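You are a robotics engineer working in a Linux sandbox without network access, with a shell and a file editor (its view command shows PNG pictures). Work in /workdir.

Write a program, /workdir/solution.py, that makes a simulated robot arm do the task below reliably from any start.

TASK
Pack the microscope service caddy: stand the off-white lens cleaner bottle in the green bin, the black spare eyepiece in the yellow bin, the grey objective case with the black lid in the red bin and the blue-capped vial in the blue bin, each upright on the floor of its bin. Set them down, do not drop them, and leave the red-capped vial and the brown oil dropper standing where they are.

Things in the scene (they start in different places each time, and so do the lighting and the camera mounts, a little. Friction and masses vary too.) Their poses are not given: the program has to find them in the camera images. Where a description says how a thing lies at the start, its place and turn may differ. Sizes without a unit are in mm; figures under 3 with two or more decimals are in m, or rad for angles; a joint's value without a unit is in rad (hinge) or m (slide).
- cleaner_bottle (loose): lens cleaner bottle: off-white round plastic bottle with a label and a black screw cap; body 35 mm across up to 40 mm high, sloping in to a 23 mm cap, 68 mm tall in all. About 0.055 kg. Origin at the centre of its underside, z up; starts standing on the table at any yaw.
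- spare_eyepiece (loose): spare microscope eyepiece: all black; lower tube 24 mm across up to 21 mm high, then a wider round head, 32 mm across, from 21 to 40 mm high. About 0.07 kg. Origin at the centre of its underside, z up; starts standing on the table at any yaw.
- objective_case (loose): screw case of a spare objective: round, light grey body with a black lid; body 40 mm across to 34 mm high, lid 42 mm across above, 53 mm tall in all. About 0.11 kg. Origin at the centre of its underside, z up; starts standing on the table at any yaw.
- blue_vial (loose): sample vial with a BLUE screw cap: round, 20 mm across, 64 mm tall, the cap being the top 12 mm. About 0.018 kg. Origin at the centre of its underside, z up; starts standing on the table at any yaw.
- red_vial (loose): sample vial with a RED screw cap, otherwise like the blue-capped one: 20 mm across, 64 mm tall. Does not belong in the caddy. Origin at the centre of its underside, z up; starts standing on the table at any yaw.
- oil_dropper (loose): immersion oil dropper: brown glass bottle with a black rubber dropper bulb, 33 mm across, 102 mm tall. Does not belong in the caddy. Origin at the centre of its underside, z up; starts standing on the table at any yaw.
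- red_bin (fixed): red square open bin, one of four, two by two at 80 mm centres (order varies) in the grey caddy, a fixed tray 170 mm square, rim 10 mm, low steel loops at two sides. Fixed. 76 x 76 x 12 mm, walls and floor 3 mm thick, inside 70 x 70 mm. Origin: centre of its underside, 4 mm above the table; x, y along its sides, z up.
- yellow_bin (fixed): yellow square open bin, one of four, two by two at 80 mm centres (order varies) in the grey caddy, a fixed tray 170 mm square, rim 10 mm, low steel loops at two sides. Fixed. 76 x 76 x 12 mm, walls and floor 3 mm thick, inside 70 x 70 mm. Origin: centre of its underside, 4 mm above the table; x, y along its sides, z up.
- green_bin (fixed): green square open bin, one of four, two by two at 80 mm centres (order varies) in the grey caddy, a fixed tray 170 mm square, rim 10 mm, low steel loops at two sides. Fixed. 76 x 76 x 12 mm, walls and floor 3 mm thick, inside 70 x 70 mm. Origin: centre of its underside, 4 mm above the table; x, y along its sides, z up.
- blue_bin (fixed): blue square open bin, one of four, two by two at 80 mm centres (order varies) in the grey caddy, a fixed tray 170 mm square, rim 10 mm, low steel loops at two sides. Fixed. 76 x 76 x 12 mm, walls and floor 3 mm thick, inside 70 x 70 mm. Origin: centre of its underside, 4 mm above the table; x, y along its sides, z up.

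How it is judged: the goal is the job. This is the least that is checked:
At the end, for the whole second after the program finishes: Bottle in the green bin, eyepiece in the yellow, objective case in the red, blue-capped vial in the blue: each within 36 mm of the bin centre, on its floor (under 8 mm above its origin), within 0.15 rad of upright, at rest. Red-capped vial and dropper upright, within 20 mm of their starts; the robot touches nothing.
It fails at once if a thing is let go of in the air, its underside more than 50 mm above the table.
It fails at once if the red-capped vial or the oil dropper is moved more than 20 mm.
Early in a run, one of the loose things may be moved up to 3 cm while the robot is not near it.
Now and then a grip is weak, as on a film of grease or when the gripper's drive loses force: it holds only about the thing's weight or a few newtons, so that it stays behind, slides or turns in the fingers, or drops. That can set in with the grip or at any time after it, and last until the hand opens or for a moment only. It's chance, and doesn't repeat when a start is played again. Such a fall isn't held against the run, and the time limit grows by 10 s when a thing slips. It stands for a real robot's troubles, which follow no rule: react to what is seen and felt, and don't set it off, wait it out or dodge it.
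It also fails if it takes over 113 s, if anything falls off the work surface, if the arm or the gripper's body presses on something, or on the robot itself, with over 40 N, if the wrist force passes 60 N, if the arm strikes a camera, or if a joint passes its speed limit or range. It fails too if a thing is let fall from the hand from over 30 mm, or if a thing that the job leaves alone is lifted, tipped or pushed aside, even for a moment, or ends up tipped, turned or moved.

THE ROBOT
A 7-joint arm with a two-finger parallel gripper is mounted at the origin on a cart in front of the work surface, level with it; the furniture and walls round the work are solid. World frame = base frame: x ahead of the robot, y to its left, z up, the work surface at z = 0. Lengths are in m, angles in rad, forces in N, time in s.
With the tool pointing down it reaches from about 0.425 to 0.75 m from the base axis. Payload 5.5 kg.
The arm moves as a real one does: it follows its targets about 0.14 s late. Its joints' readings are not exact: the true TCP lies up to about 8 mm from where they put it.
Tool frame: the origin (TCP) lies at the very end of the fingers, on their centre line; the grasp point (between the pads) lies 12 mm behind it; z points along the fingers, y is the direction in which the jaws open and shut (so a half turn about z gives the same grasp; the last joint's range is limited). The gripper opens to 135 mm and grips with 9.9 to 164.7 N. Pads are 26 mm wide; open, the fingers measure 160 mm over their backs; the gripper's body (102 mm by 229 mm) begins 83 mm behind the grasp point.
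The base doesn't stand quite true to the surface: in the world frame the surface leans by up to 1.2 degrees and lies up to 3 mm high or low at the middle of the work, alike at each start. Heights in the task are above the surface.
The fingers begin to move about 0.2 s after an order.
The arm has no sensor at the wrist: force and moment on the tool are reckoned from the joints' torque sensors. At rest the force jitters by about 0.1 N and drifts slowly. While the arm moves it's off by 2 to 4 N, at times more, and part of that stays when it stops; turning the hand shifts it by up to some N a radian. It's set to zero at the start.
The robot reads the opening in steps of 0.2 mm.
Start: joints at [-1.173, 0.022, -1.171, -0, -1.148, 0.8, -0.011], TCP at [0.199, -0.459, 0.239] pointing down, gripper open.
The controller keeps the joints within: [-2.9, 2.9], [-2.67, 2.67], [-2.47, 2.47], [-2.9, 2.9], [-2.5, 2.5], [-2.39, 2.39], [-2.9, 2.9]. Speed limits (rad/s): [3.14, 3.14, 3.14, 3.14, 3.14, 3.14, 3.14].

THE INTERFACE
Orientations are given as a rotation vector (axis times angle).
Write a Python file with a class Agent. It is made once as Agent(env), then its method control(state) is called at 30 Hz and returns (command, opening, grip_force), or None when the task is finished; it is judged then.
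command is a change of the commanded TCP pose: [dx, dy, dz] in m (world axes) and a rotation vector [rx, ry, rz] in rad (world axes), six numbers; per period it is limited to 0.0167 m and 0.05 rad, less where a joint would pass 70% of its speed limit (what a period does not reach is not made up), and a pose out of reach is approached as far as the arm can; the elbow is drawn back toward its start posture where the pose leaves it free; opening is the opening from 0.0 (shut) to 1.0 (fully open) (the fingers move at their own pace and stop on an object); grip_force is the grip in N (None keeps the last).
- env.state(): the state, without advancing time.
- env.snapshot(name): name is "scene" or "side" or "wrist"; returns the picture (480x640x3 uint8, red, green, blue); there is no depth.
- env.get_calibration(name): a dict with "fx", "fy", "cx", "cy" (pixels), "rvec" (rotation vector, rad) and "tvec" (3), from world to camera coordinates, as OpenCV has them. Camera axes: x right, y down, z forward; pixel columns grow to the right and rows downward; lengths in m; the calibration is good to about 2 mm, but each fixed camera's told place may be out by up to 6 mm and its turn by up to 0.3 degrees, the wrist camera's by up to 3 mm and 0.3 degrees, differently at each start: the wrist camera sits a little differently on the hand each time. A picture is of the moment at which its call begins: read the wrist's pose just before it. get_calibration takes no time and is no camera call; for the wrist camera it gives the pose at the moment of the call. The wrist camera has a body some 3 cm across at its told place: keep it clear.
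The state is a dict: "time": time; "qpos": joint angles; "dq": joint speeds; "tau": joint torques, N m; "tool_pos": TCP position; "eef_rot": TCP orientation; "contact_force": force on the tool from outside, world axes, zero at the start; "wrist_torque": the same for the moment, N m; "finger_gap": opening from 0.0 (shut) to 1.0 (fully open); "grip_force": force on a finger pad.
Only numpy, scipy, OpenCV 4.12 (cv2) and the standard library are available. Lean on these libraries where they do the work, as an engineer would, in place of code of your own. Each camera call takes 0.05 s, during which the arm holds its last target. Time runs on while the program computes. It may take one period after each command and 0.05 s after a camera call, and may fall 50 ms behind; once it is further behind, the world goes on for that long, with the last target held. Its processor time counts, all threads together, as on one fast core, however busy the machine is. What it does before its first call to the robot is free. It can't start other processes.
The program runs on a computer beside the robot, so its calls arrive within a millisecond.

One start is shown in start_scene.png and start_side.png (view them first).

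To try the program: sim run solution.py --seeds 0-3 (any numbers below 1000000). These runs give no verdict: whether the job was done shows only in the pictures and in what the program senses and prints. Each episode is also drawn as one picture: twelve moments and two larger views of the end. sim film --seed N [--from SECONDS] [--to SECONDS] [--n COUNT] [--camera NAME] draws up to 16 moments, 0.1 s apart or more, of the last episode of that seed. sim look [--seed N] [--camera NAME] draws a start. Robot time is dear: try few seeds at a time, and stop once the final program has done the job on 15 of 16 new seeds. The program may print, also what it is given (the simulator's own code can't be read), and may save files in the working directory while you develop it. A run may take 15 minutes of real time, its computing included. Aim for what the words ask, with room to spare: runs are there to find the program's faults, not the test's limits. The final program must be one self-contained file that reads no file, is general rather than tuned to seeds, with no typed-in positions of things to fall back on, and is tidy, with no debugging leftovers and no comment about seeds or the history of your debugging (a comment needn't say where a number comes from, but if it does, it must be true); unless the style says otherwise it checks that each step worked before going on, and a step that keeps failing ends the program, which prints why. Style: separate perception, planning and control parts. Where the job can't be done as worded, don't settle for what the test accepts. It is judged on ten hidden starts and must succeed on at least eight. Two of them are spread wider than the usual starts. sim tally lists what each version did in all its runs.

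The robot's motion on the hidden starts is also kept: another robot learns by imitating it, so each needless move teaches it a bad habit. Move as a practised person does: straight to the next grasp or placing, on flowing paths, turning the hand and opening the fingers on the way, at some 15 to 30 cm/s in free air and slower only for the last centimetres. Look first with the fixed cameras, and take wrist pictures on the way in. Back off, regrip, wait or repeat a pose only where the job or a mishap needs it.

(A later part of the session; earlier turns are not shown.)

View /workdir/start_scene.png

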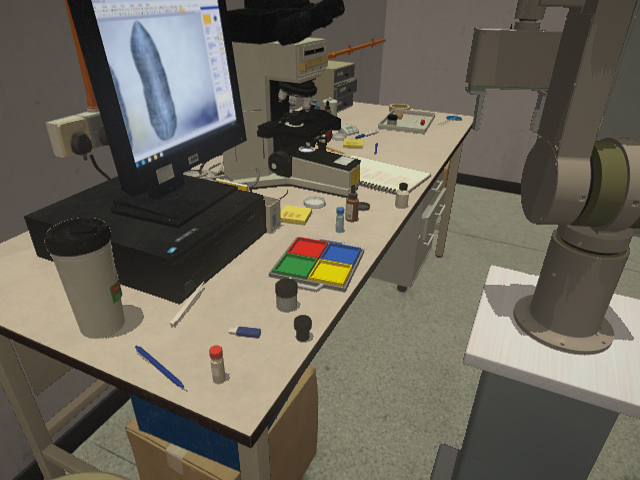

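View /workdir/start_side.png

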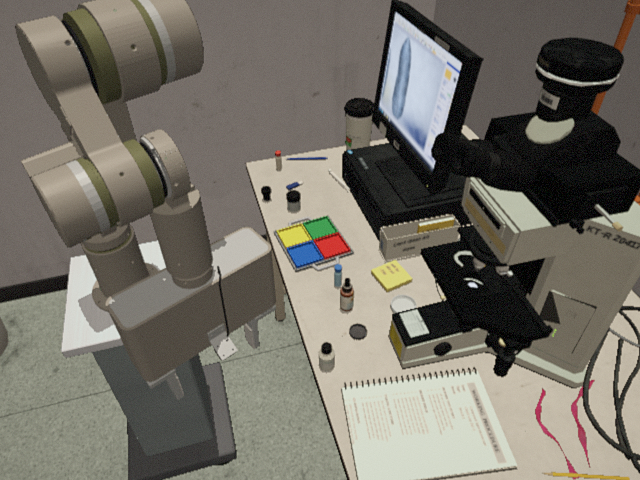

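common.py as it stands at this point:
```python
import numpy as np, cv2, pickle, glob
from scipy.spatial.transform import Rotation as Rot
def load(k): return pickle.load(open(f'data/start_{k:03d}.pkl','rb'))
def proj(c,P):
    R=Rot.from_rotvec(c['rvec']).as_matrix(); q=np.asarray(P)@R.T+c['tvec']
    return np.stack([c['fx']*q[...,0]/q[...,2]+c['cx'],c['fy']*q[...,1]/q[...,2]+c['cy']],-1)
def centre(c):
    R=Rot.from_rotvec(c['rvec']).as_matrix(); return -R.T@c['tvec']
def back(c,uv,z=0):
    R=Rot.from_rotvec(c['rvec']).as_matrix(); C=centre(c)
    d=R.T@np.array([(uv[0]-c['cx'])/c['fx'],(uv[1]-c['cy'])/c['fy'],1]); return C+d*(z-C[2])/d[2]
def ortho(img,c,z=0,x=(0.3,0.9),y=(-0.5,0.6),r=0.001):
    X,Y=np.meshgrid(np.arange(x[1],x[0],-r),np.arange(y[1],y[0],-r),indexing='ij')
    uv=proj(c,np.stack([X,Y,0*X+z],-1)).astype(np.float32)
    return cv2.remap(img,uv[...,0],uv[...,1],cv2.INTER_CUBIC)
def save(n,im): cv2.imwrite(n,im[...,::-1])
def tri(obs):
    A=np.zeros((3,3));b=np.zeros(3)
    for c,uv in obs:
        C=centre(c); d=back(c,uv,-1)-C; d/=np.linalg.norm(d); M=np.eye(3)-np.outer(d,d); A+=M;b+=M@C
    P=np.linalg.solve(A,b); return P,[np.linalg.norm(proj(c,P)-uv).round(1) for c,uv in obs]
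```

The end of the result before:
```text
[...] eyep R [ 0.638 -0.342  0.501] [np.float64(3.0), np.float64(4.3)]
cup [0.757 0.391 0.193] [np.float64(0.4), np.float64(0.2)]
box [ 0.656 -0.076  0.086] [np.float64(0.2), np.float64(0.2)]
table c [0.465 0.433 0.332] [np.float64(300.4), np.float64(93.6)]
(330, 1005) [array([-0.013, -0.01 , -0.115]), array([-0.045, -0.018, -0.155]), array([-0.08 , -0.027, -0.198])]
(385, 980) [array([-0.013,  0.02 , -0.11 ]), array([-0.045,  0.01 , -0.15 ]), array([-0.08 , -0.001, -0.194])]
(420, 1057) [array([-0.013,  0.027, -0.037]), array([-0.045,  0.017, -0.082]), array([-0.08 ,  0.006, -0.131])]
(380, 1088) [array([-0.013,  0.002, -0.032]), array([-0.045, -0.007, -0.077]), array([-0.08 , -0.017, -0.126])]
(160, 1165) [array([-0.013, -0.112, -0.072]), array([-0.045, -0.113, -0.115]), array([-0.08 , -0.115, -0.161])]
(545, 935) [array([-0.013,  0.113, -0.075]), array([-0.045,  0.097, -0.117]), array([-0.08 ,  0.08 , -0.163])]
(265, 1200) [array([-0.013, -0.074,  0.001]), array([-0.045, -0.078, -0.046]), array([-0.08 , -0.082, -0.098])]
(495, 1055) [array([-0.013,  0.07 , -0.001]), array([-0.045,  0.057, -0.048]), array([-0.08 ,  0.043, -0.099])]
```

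```bash
cd /workdir; python3 -c "
from common import *
np.set_printoptions(precision=4,suppress=True)
d=load(6); a=d['scene'][1]; b=d['side'][1]
for n,p,q in [('case',(1238,594),(727,1028)),('bottle',(772,795),(764,574)),('blue',(894,848),(655,584)),('red',(1212,617),(698,933)),('eye',(873,1038),(569,538)),('drop',(1056,555),(877,858)),('caddy',(978,778),(737,733))]:
    print(n,*tri([(a,np.array(p)/3-.33),(b,np.array(q)/3+[80,0]-.33)]))
"
cat > explore.py <<'E'
import numpy as np, pickle
from scipy.spatial.transform import Rotation as Rot
def ori(yaw): return Rot.from_euler('z',yaw)*Rot.from_matrix(np.diag([-1.,1,-1]))
class Agent:
    def __init__(s, env):
        s.env=env; st=env.state(); s.p=st['tool_pos'].copy(); s.R=Rot.from_rotvec(st['eef_rot']); s.log=[]; s.pics=[]; s.op=1; s.g=s.run(); s.tag=''
    def control(s,st):
        s.st=st; s.log.append((s.tag,st,s.p.copy(),s.op))
        c=next(s.g,None)
        if c is None: pickle.dump((s.log,s.pics),open('explore.pkl','wb')); return None
        return c,s.op,25
    def snap(s,n='wrist'):
        c=s.env.get_calibration(n); st=s.env.state(); s.pics.append((s.tag,n,st,s.env.snapshot(n),c))
    def step(s,p,R):
        c=np.r_[p-s.p,(R*s.R.inv()).as_rotvec()]; s.p=p; s.R=R; return c
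    def go(s,p,yaw=0,T=None,snap=0):
        p=np.array(p); p0=s.p; R0=s.R; w=(ori(yaw)*R0.inv()).as_rotvec()
        n=int(30*(T or max(.5,np.linalg.norm(p-p0)/.18,np.linalg.norm(w)/.7)))
        for i in range(1,n+1):
            u=i/n; u=u*u*(3-2*u)
            if snap and i%snap==0: s.snap()
            yield s.step(p0+(p-p0)*u,Rot.from_rotvec(w*u)*R0)
    def wait(s,T):
        for i in range(int(T*30)): yield np.zeros(6)
    def touch(s,v=0.015,th=4):
        F=[]
        for i in range(90):
            F.append(s.st['contact_force'][2])
            if i>12 and F[-1]-np.median(F[-10:-4])>th: break
            yield s.step(s.p-[0,0,v/30],s.R)
        print(s.tag,'touch',s.st['tool_pos'].round(4),s.p.round(4),np.round(F[-8:],1))
        yield from s.wait(.3)
    def run(s):
        s.tag='fly'
        yield from s.go([.45,-.33,.15],snap=20); yield from s.wait(.4); s.snap()
        for y in (-.2,0.05,.2,.33):
            yield from s.go([.5,y,.15]); yield from s.wait(.4); s.snap()
        s.op=0
        for x,y in ((.56,.37),(.44,.2),(.62,-.0),(.45,-.12),(.53,-.37)):
            s.tag='table'
            yield from s.go([x,y,.13]); yield from s.go([x,y,.02]); yield from s.touch(); s.snap(); s.snap('scene'); s.snap('side'); yield from s.go([x,y,.13])
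        s.tag='case'; s.op=.55
        x,y=CASE
        yield from s.go([x,y,.12],yaw=-1.2); yield from s.go([x,y,.03],yaw=-1.2,snap=4); yield from s.wait(.3); s.snap(); s.op=0
        s.tag='close'; yield from s.wait(1.2); s.snap(); s.snap('side'); s.snap('scene')
        s.tag='lift'; yield from s.go([x,y,.05],yaw=-1.2); yield from s.wait(.4); s.snap()
        s.tag='down'; yield from s.touch(); s.op=.55; s.tag='open'; yield from s.wait(1); yield from s.go([x,y,.15],yaw=-1.2)
E
```

```text
case [ 0.4345 -0.3282  0.0565] [np.float64(1.5), np.float64(1.9)]
bottle [0.6037 0.1758 0.0657] [np.float64(1.2), np.float64(0.8)]
blue [0.4987 0.1917 0.0652] [np.float64(1.7), np.float64(1.1)]
red [ 0.4333 -0.2454  0.0669] [np.float64(1.4), np.float64(1.5)]
eye [0.4354 0.3267 0.0397] [np.float64(1.6), np.float64(0.9)]
drop [ 0.5778 -0.2362  0.0987] [np.float64(1.4), np.float64(1.6)]
caddy [0.5303 0.0137 0.0155] [np.float64(0.3), np.float64(0.3)]
```

```bash
cd /workdir; sed -i 's/for x,y in ((.56,.37).*/for x,y in ((.56,.37),(.44,.2),(.58,.24),(.44,-.14),(.49,-.39)):/; s/x,y=CASE/x,y=.4345,-.3282/' explore.py; sim run explore.py --seeds 6; ls pics
```

```text
seed 6: stopped at 25.29 s: the force at the wrist passed 60 N (25.29 s)
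  peaks (forces smoothed over 0.04 s; joint_speed as a share of its limit): {'wrist_N': 79.12, 'joint_speed': 0.24}
  printed:
    table touch [0.5598 0.3701 0.0034] [5.6e-01 3.7e-01 5.0e-04] [0.3 0.4 0.5 0.1 0.2 0.2 0.3 9.8]
    table touch [0.4412 0.1999 0.0176] [0.44   0.2    0.0135] [-1.1 -0.9 -1.   6.3  5.2  6.1  6.3  6.6]
    table touch [0.5803 0.2392 0.0032] [5.8e-01 2.4e-01 5.0e-04] [-0.1  0.2 -0.2 -0.2 -0.   0.   0.  16.4]
    table touch [ 0.4402 -0.1401  0.0064] [ 0.44   -0.14    0.0035] [ 0.4  0.5  0.5  0.7  1.   0.9  1.2 19. ]
seed 6 drawn, picture: /workdir/pics/film_17_6.png
1 run
a.png
b.png
film_17_6.png
look_1.png
look_2.png
look_3.png
o.png
```

View /workdir/pics/film_17_6.png

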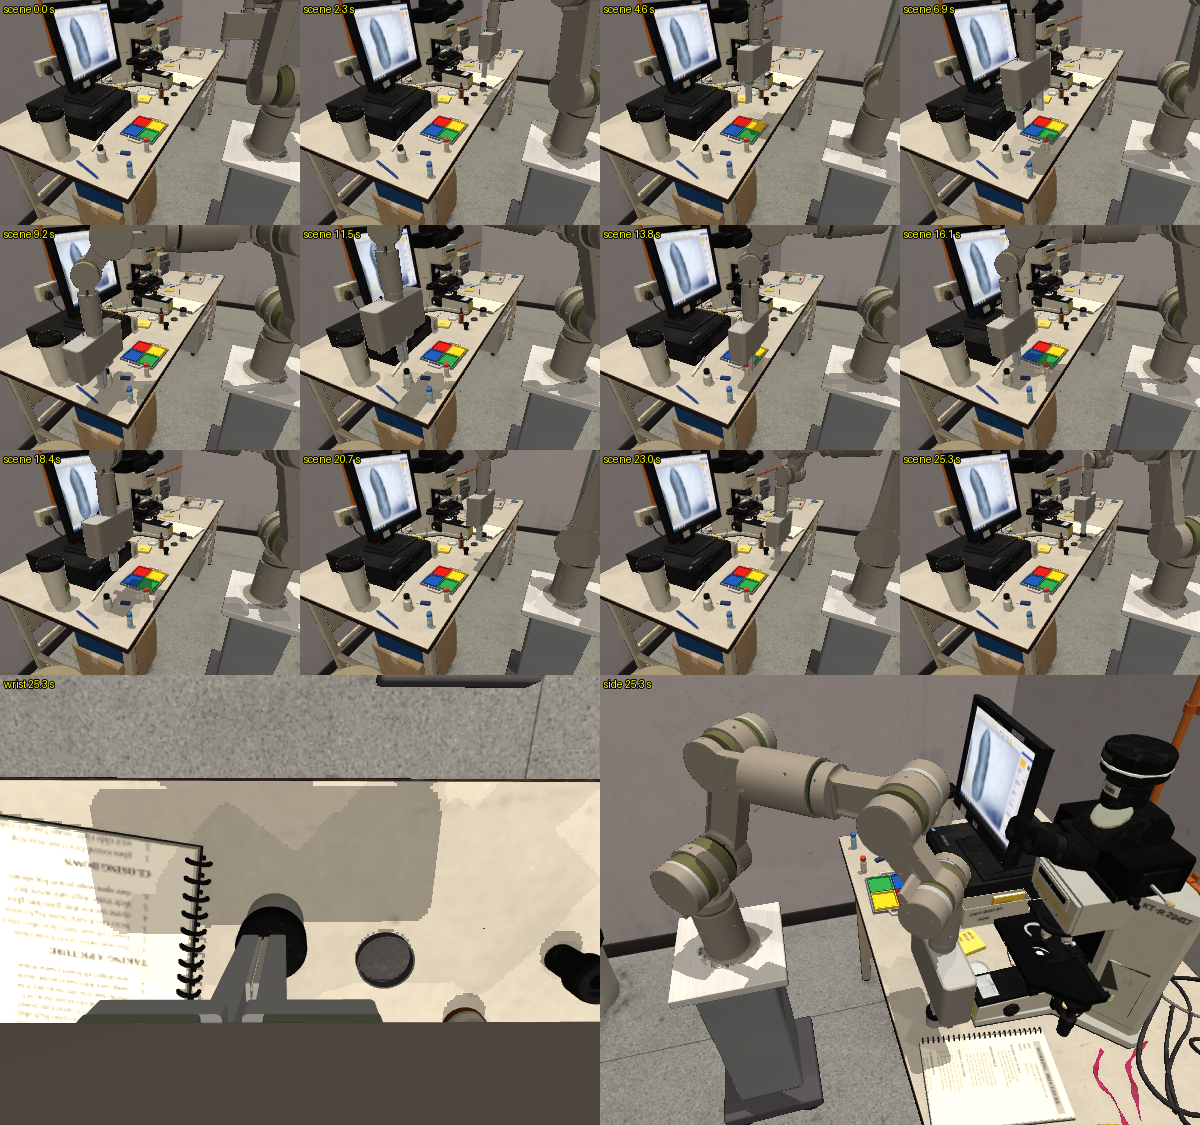

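```bash
cd /workdir; python3 -c "
from common import *
np.set_printoptions(precision=4,suppress=True)
d=load(5); a=d['scene'][1]; b=d['side'][1]
for n,p,q in [('case',(819,466),(651,843)),('bottle',(510,697),(576,510)),('blue',(618,762),(499,513)),('red',(682,670),(517,558)),('eye',(756,519),(626,724)),('drop',(738,462),(682,722)),('caddy',(674,633),(578,621))]:
    print(n,*tri([(a,(np.array(p)-[459,425])/1.7+[180,160]-.2),(b,(np.array(q)-[408,459])/1.7+[210,130]-.2)]))
"
```

```text
case [ 0.4905 -0.3813  0.0507] [np.float64(0.4), np.float64(0.5)]
bottle [0.5815 0.3509 0.0641] [np.float64(0.1), np.float64(0.1)]
blue [0.4381 0.3812 0.0632] [np.float64(1.3), np.float64(0.6)]
red [0.4439 0.2349 0.0637] [np.float64(0.2), np.float64(0.1)]
eye [ 0.5213 -0.1706  0.0401] [np.float64(0.1), np.float64(0.1)]
drop [ 0.5805 -0.2363  0.0971] [np.float64(0.2), np.float64(0.2)]
caddy [0.5203 0.1065 0.0063] [np.float64(0.2), np.float64(0.1)]
```

```bash
cd /workdir; python3 - <<'E'
s=open('explore.py').read()
i=s.index("    def run(s)")
s=s[:i]+'''    def run(s):
        s.tag='fly'
        yield from s.go([.47,-.36,.14],snap=25); yield from s.wait(.4); s.snap()
        for y in (-.2,0.1,.33):
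            yield from s.go([.51,y,.14]); yield from s.wait(.4); s.snap()
        for name,x,y,z,yaw in (('bottle',.5815,.3509,.022,0),('blue',.4381,.3812,.034,0.3),('eye',.5213,-.1706,.02,0.9),('case',.4905,-.3813,.028,-.3)):
            s.tag=name; s.op=.52
            yield from s.go([x,y,.13],yaw=yaw); s.snap(); yield from s.go([x,y,z],yaw=yaw,snap=5); yield from s.wait(.3); s.snap(); s.op=0
            s.tag=name+' close'; yield from s.wait(1.0); s.snap(); s.snap('side'); s.snap('scene'); print(name,s.st['finger_gap']*135,s.st['grip_force'])
            s.tag=name+' lift'; yield from s.go([x,y,z+.015],yaw=yaw); yield from s.wait(.3); s.snap()
            s.tag=name+' down'; yield from s.touch(v=.02); s.op=.52; s.tag=name+' open'; yield from s.wait(.7); yield from s.go([x,y,.13],yaw=yaw)
            pickle.dump((s.log,s.pics),open('explore.pkl','wb'))
'''
s=s.replace('s.op,25','s.op,15')
open('explore.py','w').write(s)
E
sim run explore.py --seeds 6
python3 -c "
from common import *
log,pics=pickle.load(open('explore.pkl','rb'))
w=[p for p in pics if p[1]=='wrist']; print([(i,p[0],p[2]['tool_pos'][2].round(3)) for i,p in enumerate(w)])
sel=[p for p in w if p[0]=='fly'][-4:]
for n in ('bottle','blue','eye','case'):
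    a=[p for p in w if p[0]==n]; sel+=[a[0],a[2],a[-1]]+[p for p in w if p[0]==n+' lift']
save('pics/a.png',np.vstack([np.hstack([cv2.resize(p[3][:380],None,fx=.75,fy=.75) for p in sel[4*i:4*i+4]]) for i in range(5)]))
"
```

View /workdir/pics/a.png

```text
seed 6: stopped at 36.12 s: the force at the wrist passed 60 N (36.12 s)
  peaks (forces smoothed over 0.04 s; joint_speed as a share of its limit): {'wrist_N': 60.31, 'joint_speed': 0.27}
  printed:
    bottle 24.331163065995856 11.221550375740605
    bottle down touch [0.5819 0.3504 0.0224] [0.5815 0.3509 0.0177] [ 0.5  0.5  0.4  0.1  0.3 -0.3 -0.1 11.9]
    blue 19.26217076058005 14.989165216684341
    blue down touch [0.4383 0.3813 0.0344] [0.4381 0.3812 0.0297] [ 0.4  0.2  0.7  0.6  0.6  0.8  0.3 21.6]
    eye 29.805674755844926 14.999953824772092
    eye down touch [ 0.5215 -0.1708  0.0204] [ 0.5213 -0.1706  0.0163] [-0.3 -0.5 -0.3  0.1  0.1 -0.3 -0.2 20.5]
    case 42.17401598105948 4.329341724514961
    case down touch [ 0.4905 -0.3821  0.0086] [ 0.4905 -0.3813  0.005 ] [ 0.4  0.3  0.4  0.2 -0.   0.   0.1 15.5]
seed 6 drawn, picture: /workdir/pics/film_18_6.png
1 run
[(0, 'fly', np.float64(0.208)), (1, 'fly', np.float64(0.143)), (2, 'fly', np.float64(0.141)), (3, 'fly', np.float64(0.141)), (4, 'fly', np.float64(0.14)), (5, 'fly', np.float64(0.141)), (6, 'bottle', np.float64(0.133)), (7, 'bottle', np.float64(0.129)), (8, 'bottle', np.float64(0.111)), (9, 'bottle', np.float64(0.068)), (10, 'bottle', np.float64(0.023)), (11, 'bottle close', np.float64(0.022)), (12, 'bottle lift', np.float64(0.035)), (13, 'blue', np.float64(0.133)), (14, 'blue', np.float64(0.13)), (15, 'blue', np.float64(0.107)), (16, 'blue', np.float64(0.067)), (17, 'blue', np.float64(0.035)), (18, 'blue close', np.float64(0.035)), (19, 'blue lift', np.float64(0.048)), (20, 'eye', np.float64(0.131)), (21, 'eye', np.float64(0.13)), (22, 'eye', np.float64(0.109)), (23, 'eye', np.float64(0.066)), (24, 'eye', np.float64(0.021)), (25, 'eye close',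 np.float64(0.021)), (26, 'eye lift', np.float64(0.034))]
Traceback (most recent call last):
  File "<string>", line 7, in <module>
    a=[p for p in w if p[0]==n]; sel+=[a[0],a[2],a[-1]]+[p for p in w if p[0]==n+' lift']
                                       ~^^^
IndexError: list index out of range
```

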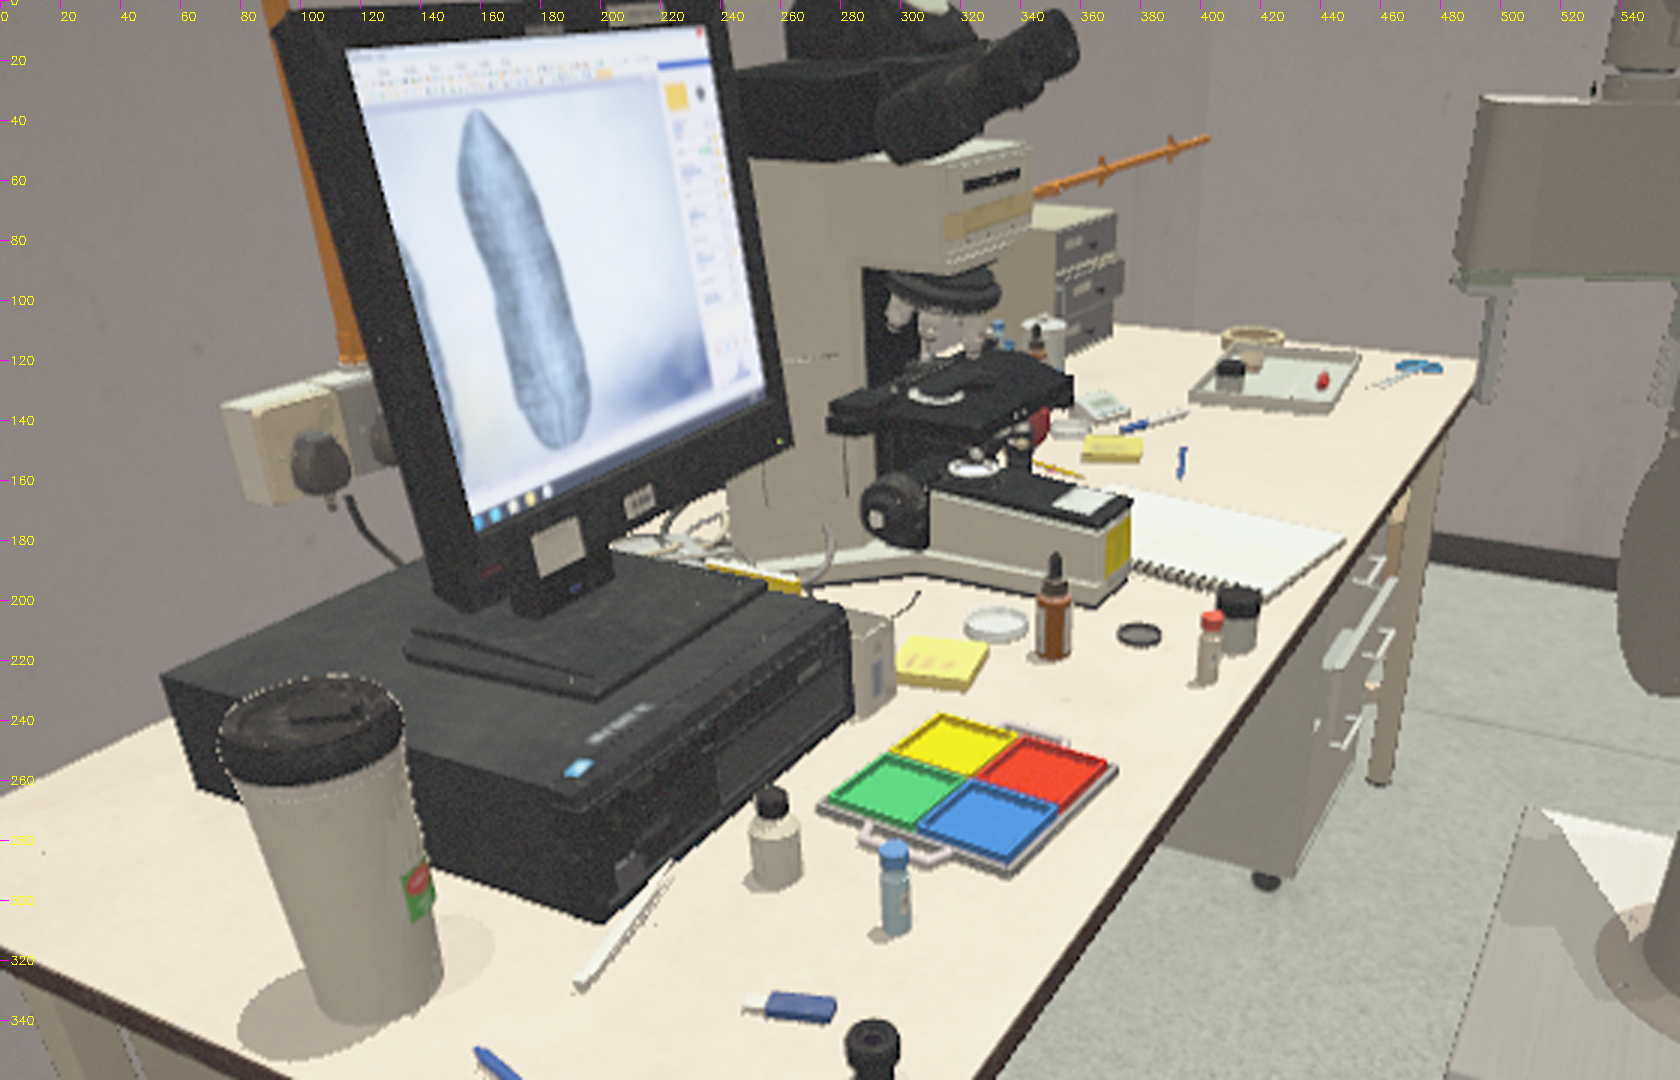

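```bash
cd /workdir; python3 -c "
from common import *
log,pics=pickle.load(open('explore.pkl','rb'))
w=[p for p in pics if p[1]=='wrist']
sel=[p for p in w if p[0]=='fly'][-4:]
for n in ('bottle','blue','eye'):
    a=[p for p in w if p[0]==n]; sel+=[a[0],a[3],a[-1]]+[p for p in w if p[0]==n+' lift']
save('pics/a.png',np.vstack([np.hstack([cv2.resize(p[3][:380],None,fx=.75,fy=.75) for p in sel[4*i:4*i+4]]) for i in range(4)]))
for t,s,p,op in log:
    if t in('bottle close','blue close','blue lift','blue down','blue open'): print(t,'%.2f'%s['time'],'z %.4f cmd %.4f gap %.1f gf %.1f'%(s['tool_pos'][2],p[2],s['finger_gap']*135,s['grip_force']),s['contact_force'].round(1))
"
```

View /workdir/pics/a.png

```text
bottle close 9.08 z 0.0231 cmd 0.0220 gap 70.2 gf 0.0 [-5.1 -0.3  1.1]
bottle close 9.12 z 0.0230 cmd 0.0220 gap 70.2 gf 0.0 [-5.  -0.3  0.7]
bottle close 9.15 z 0.0230 cmd 0.0220 gap 70.2 gf 0.0 [-5.3 -0.3  0.7]
bottle close 9.18 z 0.0229 cmd 0.0220 gap 70.2 gf 0.0 [-5.2 -0.5  0.7]
bottle close 9.22 z 0.0229 cmd 0.0220 gap 70.2 gf 0.0 [-5.2 -0.4  0.7]
bottle close 9.25 z 0.0228 cmd 0.0220 gap 70.2 gf 0.0 [-5.1 -0.4  0.8]
bottle close 9.28 z 0.0228 cmd 0.0220 gap 67.9 gf 0.0 [-5.3 -0.6  0.7]
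bottle close 9.32 z 0.0228 cmd 0.0220 gap 63.5 gf 0.0 [-5.3 -0.8  0.8]
bottle close 9.35 z 0.0227 cmd 0.0220 gap 57.8 gf 0.0 [-5.  -0.7  0.6]
bottle close 9.38 z 0.0227 cmd 0.0220 gap 51.5 gf 0.0 [-5.1 -0.8  0.6]
bottle close 9.42 z 0.0227 cmd 0.0220 gap 45.0 gf 0.0 [-5.1 -0.9  0.5]
bottle close 9.45 z 0.0227 cmd 0.0220 gap 38.5 gf 0.1 [-5.  -0.8  0.5]
bottle close 9.48 z 0.0226 cmd 0.0220 gap 31.8 gf 0.1 [-4.8 -0.9  0.5]
bottle close 9.52 z 0.0226 cmd 0.0220 gap 25.1 gf 3.0 [-5.  -0.5  0.9]
bottle close 9.55 z 0.0226 cmd 0.0220 gap 24.3 gf 10.8 [-5.4 -0.5  1.3]
bottle close 9.58 z 0.0226 cmd 0.0220 gap 24.3 gf 10.8 [-5.1 -0.8  1.7]
bottle close 9.62 z 0.0226 cmd 0.0220 gap 24.3 gf 10.8 [-5.1 -0.8  1.8]
bottle close 9.65 z 0.0226 cmd 0.0220 gap 24.3 gf 10.8 [-5.3 -0.7  2.1]
bottle close 9.68 z 0.0226 cmd 0.0220 gap 24.3 gf 10.7 [-5.6 -0.   2.3]
bottle close 9.72 z 0.0226 cmd 0.0220 gap 24.3 gf 10.7 [-5.3 -0.5  2.1]
bottle close 9.75 z 0.0225 cmd 0.0220 gap 24.3 gf 10.7 [-5.4 -0.6  2.3]
bottle close 9.78 z 0.0225 cmd 0.0220 gap 24.3 gf 10.7 [-5.4 -0.5  2.5]
bottle close 9.82 z 0.0225 cmd 0.0220 gap 24.3 gf 10.7 [-5.6 -0.4  2.8]
bottle close 9.85 z 0.0225 cmd 0.0220 gap 24.3 gf 10.7 [-5.4 -0.5  3.1]
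bottle close 9.88 z 0.0225 cmd 0.0220 gap 24.3 gf 10.8 [-4.9 -0.7  3.6]
bottle close 9.92 z 0.0225 cmd 0.0220 gap 24.3 gf 11.0 [-4.8  0.2  4.9]
bottle close 9.95 z 0.0225 cmd 0.0220 gap 24.3 gf 11.1 [-4.2  0.3  6.2]
bottle close 9.98 z 0.0225 cmd 0.0220 gap 24.3 gf 11.2 [-4.1  0.4  6.8]
bottle close 10.02 z 0.0225 cmd 0.0220 gap 24.3 gf 11.2 [-3.8  0.6  7.3]
bottle close 10.05 z 0.0224 cmd 0.0220 gap 24.3 gf 11.2 [-3.8  0.5  7.5]
blue close 15.53 z 0.0351 cmd 0.0340 gap 70.2 gf 0.0 [-4.6 -1.9  1.1]
blue close 15.57 z 0.0350 cmd 0.0340 gap 70.2 gf 0.0 [-4.8 -1.6  1.1]
blue close 15.60 z 0.0349 cmd 0.0340 gap 70.2 gf 0.0 [-4.8 -1.8  0.8]
blue close 15.63 z 0.0349 cmd 0.0340 gap 70.2 gf 0.0 [-4.7 -2.   1.1]
blue close 15.67 z 0.0348 cmd 0.0340 gap 70.2 gf 0.0 [-4.8 -1.7  1.2]
blue close 15.70 z 0.0348 cmd 0.0340 gap 70.2 gf 0.0 [-4.8 -1.6  1.1]
blue close 15.73 z 0.0347 cmd 0.0340 gap 67.9 gf 0.0 [-4.8 -1.5  1.1]
blue close 15.77 z 0.0347 cmd 0.0340 gap 63.5 gf 0.0 [-4.6 -1.8  0.9]
blue close 15.80 z 0.0347 cmd 0.0340 gap 57.8 gf 0.0 [-4.5 -1.7  0.9]
blue close 15.83 z 0.0346 cmd 0.0340 gap 51.5 gf 0.0 [-4.6 -1.8  0.9]
blue close 15.87 z 0.0346 cmd 0.0340 gap 45.0 gf 0.0 [-4.5 -1.7  0.9]
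blue close 15.90 z 0.0346 cmd 0.0340 gap 38.5 gf 0.0 [-4.6 -1.7  0.8]
blue close 15.93 z 0.0346 cmd 0.0340 gap 31.8 gf 0.0 [-4.7 -1.7  0.8]
blue close 15.97 z 0.0346 cmd 0.0340 gap 25.1 gf 0.4 [-4.8 -1.6  1.2]
blue close 16.00 z 0.0346 cmd 0.0340 gap 19.3 gf 18.6 [-4.1 -2.3  0.9]
blue close 16.03 z 0.0346 cmd 0.0340 gap 19.3 gf 15.0 [-4.6 -1.7  1. ]
blue close 16.07 z 0.0345 cmd 0.0340 gap 19.3 gf 15.0 [-4.6 -1.8  1.1]
blue close 16.10 z 0.0346 cmd 0.0340 gap 19.3 gf 15.0 [-4.8 -1.8  1.4]
blue close 16.13 z 0.0345 cmd 0.0340 gap 19.3 gf 15.0 [-4.9 -1.9  1.7]
blue close 16.17 z 0.0345 cmd 0.0340 gap 19.3 gf 15.0 [-4.8 -1.8  2. ]
blue close 16.20 z 0.0345 cmd 0.0340 gap 19.3 gf 15.0 [-4.8 -1.9  2.1]
blue close 16.23 z 0.0345 cmd 0.0340 gap 19.3 gf 15.0 [-4.8 -2.   2.4]
blue close 16.27 z 0.0345 cmd 0.0340 gap 19.3 gf 15.0 [-4.8 -2.   2.6]
blue close 16.30 z 0.0345 cmd 0.0340 gap 19.3 gf 15.0 [-4.2 -2.5  2.7]
blue close 16.33 z 0.0345 cmd 0.0340 gap 19.3 gf 15.0 [-4.6 -2.   3.1]
blue close 16.37 z 0.0345 cmd 0.0340 gap 19.3 gf 15.0 [-4.6 -2.1  3.2]
blue close 16.40 z 0.0345 cmd 0.0340 gap 19.3 gf 15.0 [-4.4 -2.2  3.3]
blue close 16.43 z 0.0345 cmd 0.0340 gap 19.3 gf 15.0 [-4.4 -2.2  3.1]
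blue close 16.47 z 0.0345 cmd 0.0340 gap 19.3 gf 15.0 [-4.5 -2.3  2.8]
blue close 16.50 z 0.0345 cmd 0.0340 gap 19.3 gf 15.0 [-4.7 -2.3  2.9]
blue lift 16.68 z 0.0345 cmd 0.0342 gap 19.3 gf 15.0 [-4.9 -2.   2.6]
blue lift 16.72 z 0.0345 cmd 0.0347 gap 19.3 gf 15.0 [-4.7 -2.2  2.5]
blue lift 16.75 z 0.0345 cmd 0.0356 gap 19.3 gf 15.0 [-4.7 -2.2  2.5]
blue lift 16.78 z 0.0345 cmd 0.0366 gap 19.3 gf 15.0 [-4.7 -2.1  2.4]
blue lift 16.82 z 0.0345 cmd 0.0379 gap 19.3 gf 15.0 [-4.7 -2.1  2.4]
blue lift 16.85 z 0.0345 cmd 0.0393 gap 19.3 gf 15.0 [-4.7 -2.1  2.5]
blue lift 16.88 z 0.0345 cmd 0.0408 gap 19.3 gf 15.0 [-4.9 -2.3  2.4]
blue lift 16.92 z 0.0345 cmd 0.0422 gap 19.3 gf 15.0 [-4.5 -2.   2.3]
blue lift 16.95 z 0.0346 cmd 0.0437 gap 19.3 gf 15.0 [-4.2 -1.2  2.1]
blue lift 16.98 z 0.0347 cmd 0.0451 gap 19.3 gf 15.0 [-4.9 -1.7 -0.8]
blue lift 17.02 z 0.0354 cmd 0.0464 gap 19.3 gf 15.0 [-4.9 -2.2 -0.5]
blue lift 17.05 z 0.0364 cmd 0.0474 gap 19.3 gf 15.0 [-4.1 -1.5  0. ]
blue lift 17.08 z 0.0377 cmd 0.0483 gap 19.3 gf 15.0 [-3.9 -1.  -0.5]
blue lift 17.12 z 0.0393 cmd 0.0488 gap 19.3 gf 15.0 [-4.4 -1.6 -0. ]
blue lift 17.15 z 0.0410 cmd 0.0490 gap 19.3 gf 15.0 [-4.7 -1.3  0.3]
blue lift 17.18 z 0.0427 cmd 0.0490 gap 19.3 gf 15.0 [-5.  -1.2  0.4]
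blue lift 17.22 z 0.0442 cmd 0.0490 gap 19.3 gf 15.0 [-4.8 -1.4  0.1]
blue lift 17.25 z 0.0453 cmd 0.0490 gap 19.3 gf 15.0 [-5.  -1.2  0.2]
blue lift 17.28 z 0.0462 cmd 0.0490 gap 19.3 gf 15.0 [-5.4 -1.2 -0. ]
blue lift 17.32 z 0.0469 cmd 0.0490 gap 19.3 gf 15.0 [-5.3 -1.  -0.3]
blue lift 17.35 z 0.0475 cmd 0.0490 gap 19.3 gf 15.0 [-5.1 -0.9 -0.4]
blue lift 17.38 z 0.0479 cmd 0.0490 gap 19.3 gf 15.0 [-5.  -1.  -0.2]
blue lift 17.42 z 0.0482 cmd 0.0490 gap 19.3 gf 15.0 [-5.  -1.  -0.4]
blue lift 17.45 z 0.0484 cmd 0.0490 gap 19.3 gf 15.0 [-5.2 -0.9 -0.2]
blue down 17.53 z 0.0489 cmd 0.0483 gap 19.3 gf 15.0 [-4.9 -0.8 -0.4]
blue down 17.57 z 0.0490 cmd 0.0477 gap 19.3 gf 15.0 [-5.  -0.8 -0.2]
blue down 17.60 z 0.0490 cmd 0.0470 gap 19.3 gf 15.0 [-5.2 -1.  -0.5]
blue down 17.63 z 0.0490 cmd 0.0463 gap 19.3 gf 15.0 [-5.2 -1.  -0.6]
blue down 17.67 z 0.0490 cmd 0.0457 gap 19.3 gf 15.0 [-5.2 -1.  -0.6]
blue down 17.70 z 0.0490 cmd 0.0450 gap 19.3 gf 15.0 [-5.1 -0.9 -0.8]
blue down 17.73 z 0.0490 cmd 0.0443 gap 19.3 gf 15.0 [-5.1 -1.  -0.7]
blue down 17.77 z 0.0490 cmd 0.0437 gap 19.3 gf 15.0 [-5.1 -0.7 -0.5]
blue down 17.80 z 0.0490 cmd 0.0430 gap 19.3 gf 15.0 [-5.  -1.  -0.6]
blue down 17.83 z 0.0490 cmd 0.0423 gap 19.3 gf 15.0 [-5.1 -1.  -0.5]
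blue down 17.87 z 0.0489 cmd 0.0417 gap 19.3 gf 15.0 [-4.2 -0.4  0.1]
blue down 17.90 z 0.0485 cmd 0.0410 gap 19.3 gf 15.0 [-4.7 -0.8  0.2]
blue down 17.93 z 0.0478 cmd 0.0403 gap 19.3 gf 15.0 [-5.9 -1.4 -0. ]
blue down 17.97 z 0.0470 cmd 0.0397 gap 19.3 gf 15.0 [-5.4 -1.  -0.4]
blue down 18.00 z 0.0462 cmd 0.0390 gap 19.3 gf 15.0 [-6.  -1.3 -0.7]
blue down 18.03 z 0.0455 cmd 0.0383 gap 19.3 gf 15.0 [-5.7 -1.1 -0.5]
blue down 18.07 z 0.0448 cmd 0.0377 gap 19.3 gf 15.0 [-5.6 -1.  -0.5]
blue down 18.10 z 0.0441 cmd 0.0370 gap 19.3 gf 15.0 [-5.2 -1.1 -0.5]
blue down 18.13 z 0.0435 cmd 0.0363 gap 19.3 gf 15.0 [-5.7 -0.9 -0.4]
blue down 18.17 z 0.0428 cmd 0.0357 gap 19.3 gf 15.0 [-5.6 -0.9  0.5]
blue down 18.20 z 0.0419 cmd 0.0350 gap 19.3 gf 15.0 [-5.4 -0.5  0.2]
blue down 18.23 z 0.0408 cmd 0.0343 gap 19.3 gf 15.0 [-5.6 -0.5  0.4]
blue down 18.27 z 0.0396 cmd 0.0337 gap 19.3 gf 15.0 [-5.7 -1.   0.2]
blue down 18.30 z 0.0385 cmd 0.0330 gap 19.3 gf 15.0 [-5.8 -1.1  0.7]
blue down 18.33 z 0.0375 cmd 0.0323 gap 19.3 gf 15.0 [-5.9 -1.4  0.6]
blue down 18.37 z 0.0365 cmd 0.0317 gap 19.3 gf 15.0 [-6.1 -1.1  0.6]
blue down 18.40 z 0.0355 cmd 0.0310 gap 19.3 gf 15.0 [-5.6 -1.   0.8]
blue down 18.43 z 0.0346 cmd 0.0303 gap 19.3 gf 15.0 [-5.7 -1.1  0.3]
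blue down 18.47 z 0.0344 cmd 0.0297 gap 19.3 gf 15.0 [-7.5 -2.9 21.6]
blue down 18.50 z 0.0344 cmd 0.0297 gap 19.3 gf 15.0 [-8.6 -4.6 25.2]
blue down 18.53 z 0.0343 cmd 0.0297 gap 19.3 gf 15.0 [-8.6 -3.2 29. ]
blue down 18.57 z 0.0342 cmd 0.0297 gap 19.3 gf 15.0 [-9.1 -2.5 28.6]
blue down 18.60 z 0.0342 cmd 0.0297 gap 19.3 gf 15.0 [-9.2 -4.3 32.3]
blue down 18.63 z 0.0341 cmd 0.0297 gap 19.3 gf 15.0 [-9.6 -4.4 32.2]
blue down 18.67 z 0.0341 cmd 0.0297 gap 19.3 gf 15.0 [-9.5 -4.3 33. ]
blue down 18.70 z 0.0341 cmd 0.0297 gap 19.3 gf 15.0 [-9.6 -4.5 33.4]
blue down 18.73 z 0.0341 cmd 0.0297 gap 19.3 gf 15.0 [-9.3 -4.7 33.8]
blue down 18.77 z 0.0340 cmd 0.0297 gap 19.3 gf 15.0 [-9.9 -5.2 32.5]
blue open 18.80 z 0.0339 cmd 0.0297 gap 19.3 gf 15.0 [-9.9 -5.2 32.2]
blue open 18.83 z 0.0339 cmd 0.0297 gap 19.3 gf 15.0 [-9.6 -5.5 32.9]
blue open 18.87 z 0.0339 cmd 0.0297 gap 19.3 gf 15.0 [-9.6 -5.5 32.6]
blue open 18.90 z 0.0339 cmd 0.0297 gap 19.3 gf 15.0 [-9.4 -5.5 32.7]
blue open 18.93 z 0.0339 cmd 0.0297 gap 19.3 gf 15.0 [-9.6 -5.7 32.5]
blue open 18.97 z 0.0339 cmd 0.0297 gap 19.3 gf 15.0 [-9.6 -5.5 32.7]
blue open 19.00 z 0.0331 cmd 0.0297 gap 21.5 gf 0.0 [-6.9 -1.9  0.6]
blue open 19.03 z 0.0321 cmd 0.0297 gap 26.0 gf 0.0 [-5.9 -1.1 -0.4]
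blue open 19.07 z 0.0314 cmd 0.0297 gap 31.6 gf 0.0 [-5.6 -1.1 -0. ]
blue open 19.10 z 0.0309 cmd 0.0297 gap 37.9 gf 0.0 [-5.7 -1.   0. ]
blue open 19.13 z 0.0307 cmd 0.0297 gap 44.2 gf 0.0 [-5.5 -0.9  0.3]
blue open 19.17 z 0.0305 cmd 0.0297 gap 50.9 gf 0.0 [-5.2 -1.   0.3]
blue open 19.20 z 0.0304 cmd 0.0297 gap 57.6 gf 0.0 [-5.2 -0.8  0.3]
blue open 19.23 z 0.0303 cmd 0.0297 gap 63.7 gf 0.0 [-5.2 -0.8  0.4]
blue open 19.27 z 0.0303 cmd 0.0297 gap 66.9 gf 0.0 [-5.3 -0.7  0.3]
blue open 19.30 z 0.0302 cmd 0.0297 gap 68.5 gf 0.0 [-5.1 -0.7  0.5]
blue open 19.33 z 0.0302 cmd 0.0297 gap 69.3 gf 0.0 [-5.1 -0.6  0.4]
blue open 19.37 z 0.0302 cmd 0.0297 gap 69.7 gf 0.0 [-5.2 -0.8  0.3]
blue open 19.40 z 0.0302 cmd 0.0297 gap 70.0 gf 0.0 [-5.3 -0.7  0.5]
blue open 19.43 z 0.0301 cmd 0.0297 gap 70.2 gf 0.0 [-5.2 -0.8  0.4]
blue open 19.47 z 0.0302 cmd 0.0297 gap 70.2 gf 0.0 [-5.2 -0.7  0.4]
blue open 19.50 z 0.0302 cmd 0.0308 gap 70.2 gf 0.0 [-5.2 -0.6  0.3]
blue open 19.53 z 0.0302 cmd 0.0340 gap 70.2 gf 0.0 [-5.2 -0.7  0.3]
blue open 19.57 z 0.0302 cmd 0.0389 gap 70.2 gf 0.0 [-5.2 -0.8  0.5]
blue open 19.60 z 0.0302 cmd 0.0453 gap 70.2 gf 0.0 [-5.2 -0.8  0.4]
blue open 19.63 z 0.0303 cmd 0.0529 gap 70.2 gf 0.0 [-7.1 -2.2 -2.1]
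blue open 19.67 z 0.0319 cmd 0.0614 gap 70.2 gf 0.0 [-4.6 -0.4 -2. ]
blue open 19.70 z 0.0353 cmd 0.0705 gap 70.2 gf 0.0 [-4.7 -1.1 -3. ]
blue open 19.73 z 0.0407 cmd 0.0798 gap 70.2 gf 0.0 [-5.3 -1.7 -1.8]
blue open 19.77 z 0.0480 cmd 0.0892 gap 70.2 gf 0.0 [-6.  -2.1 -0. ]
blue open 19.80 z 0.0562 cmd 0.0983 gap 70.2 gf 0.0 [-5.9 -1.5 -0. ]
blue open 19.83 z 0.0649 cmd 0.1067 gap 70.2 gf 0.0 [-5.6 -1.8  1. ]
blue open 19.87 z 0.0738 cmd 0.1143 gap 70.2 gf 0.0 [-5.  -1.2  0.7]
blue open 19.90 z 0.0826 cmd 0.1207 gap 70.2 gf 0.0 [-5.  -0.8  1.6]
blue open 19.93 z 0.0912 cmd 0.1257 gap 70.2 gf 0.0 [-5.2 -1.4  1.1]
blue open 19.97 z 0.0991 cmd 0.1289 gap 70.2 gf 0.0 [-5.5 -0.9  1.9]
blue open 20.00 z 0.1062 cmd 0.1300 gap 70.2 gf 0.0 [-6.  -0.5  2.5]
```

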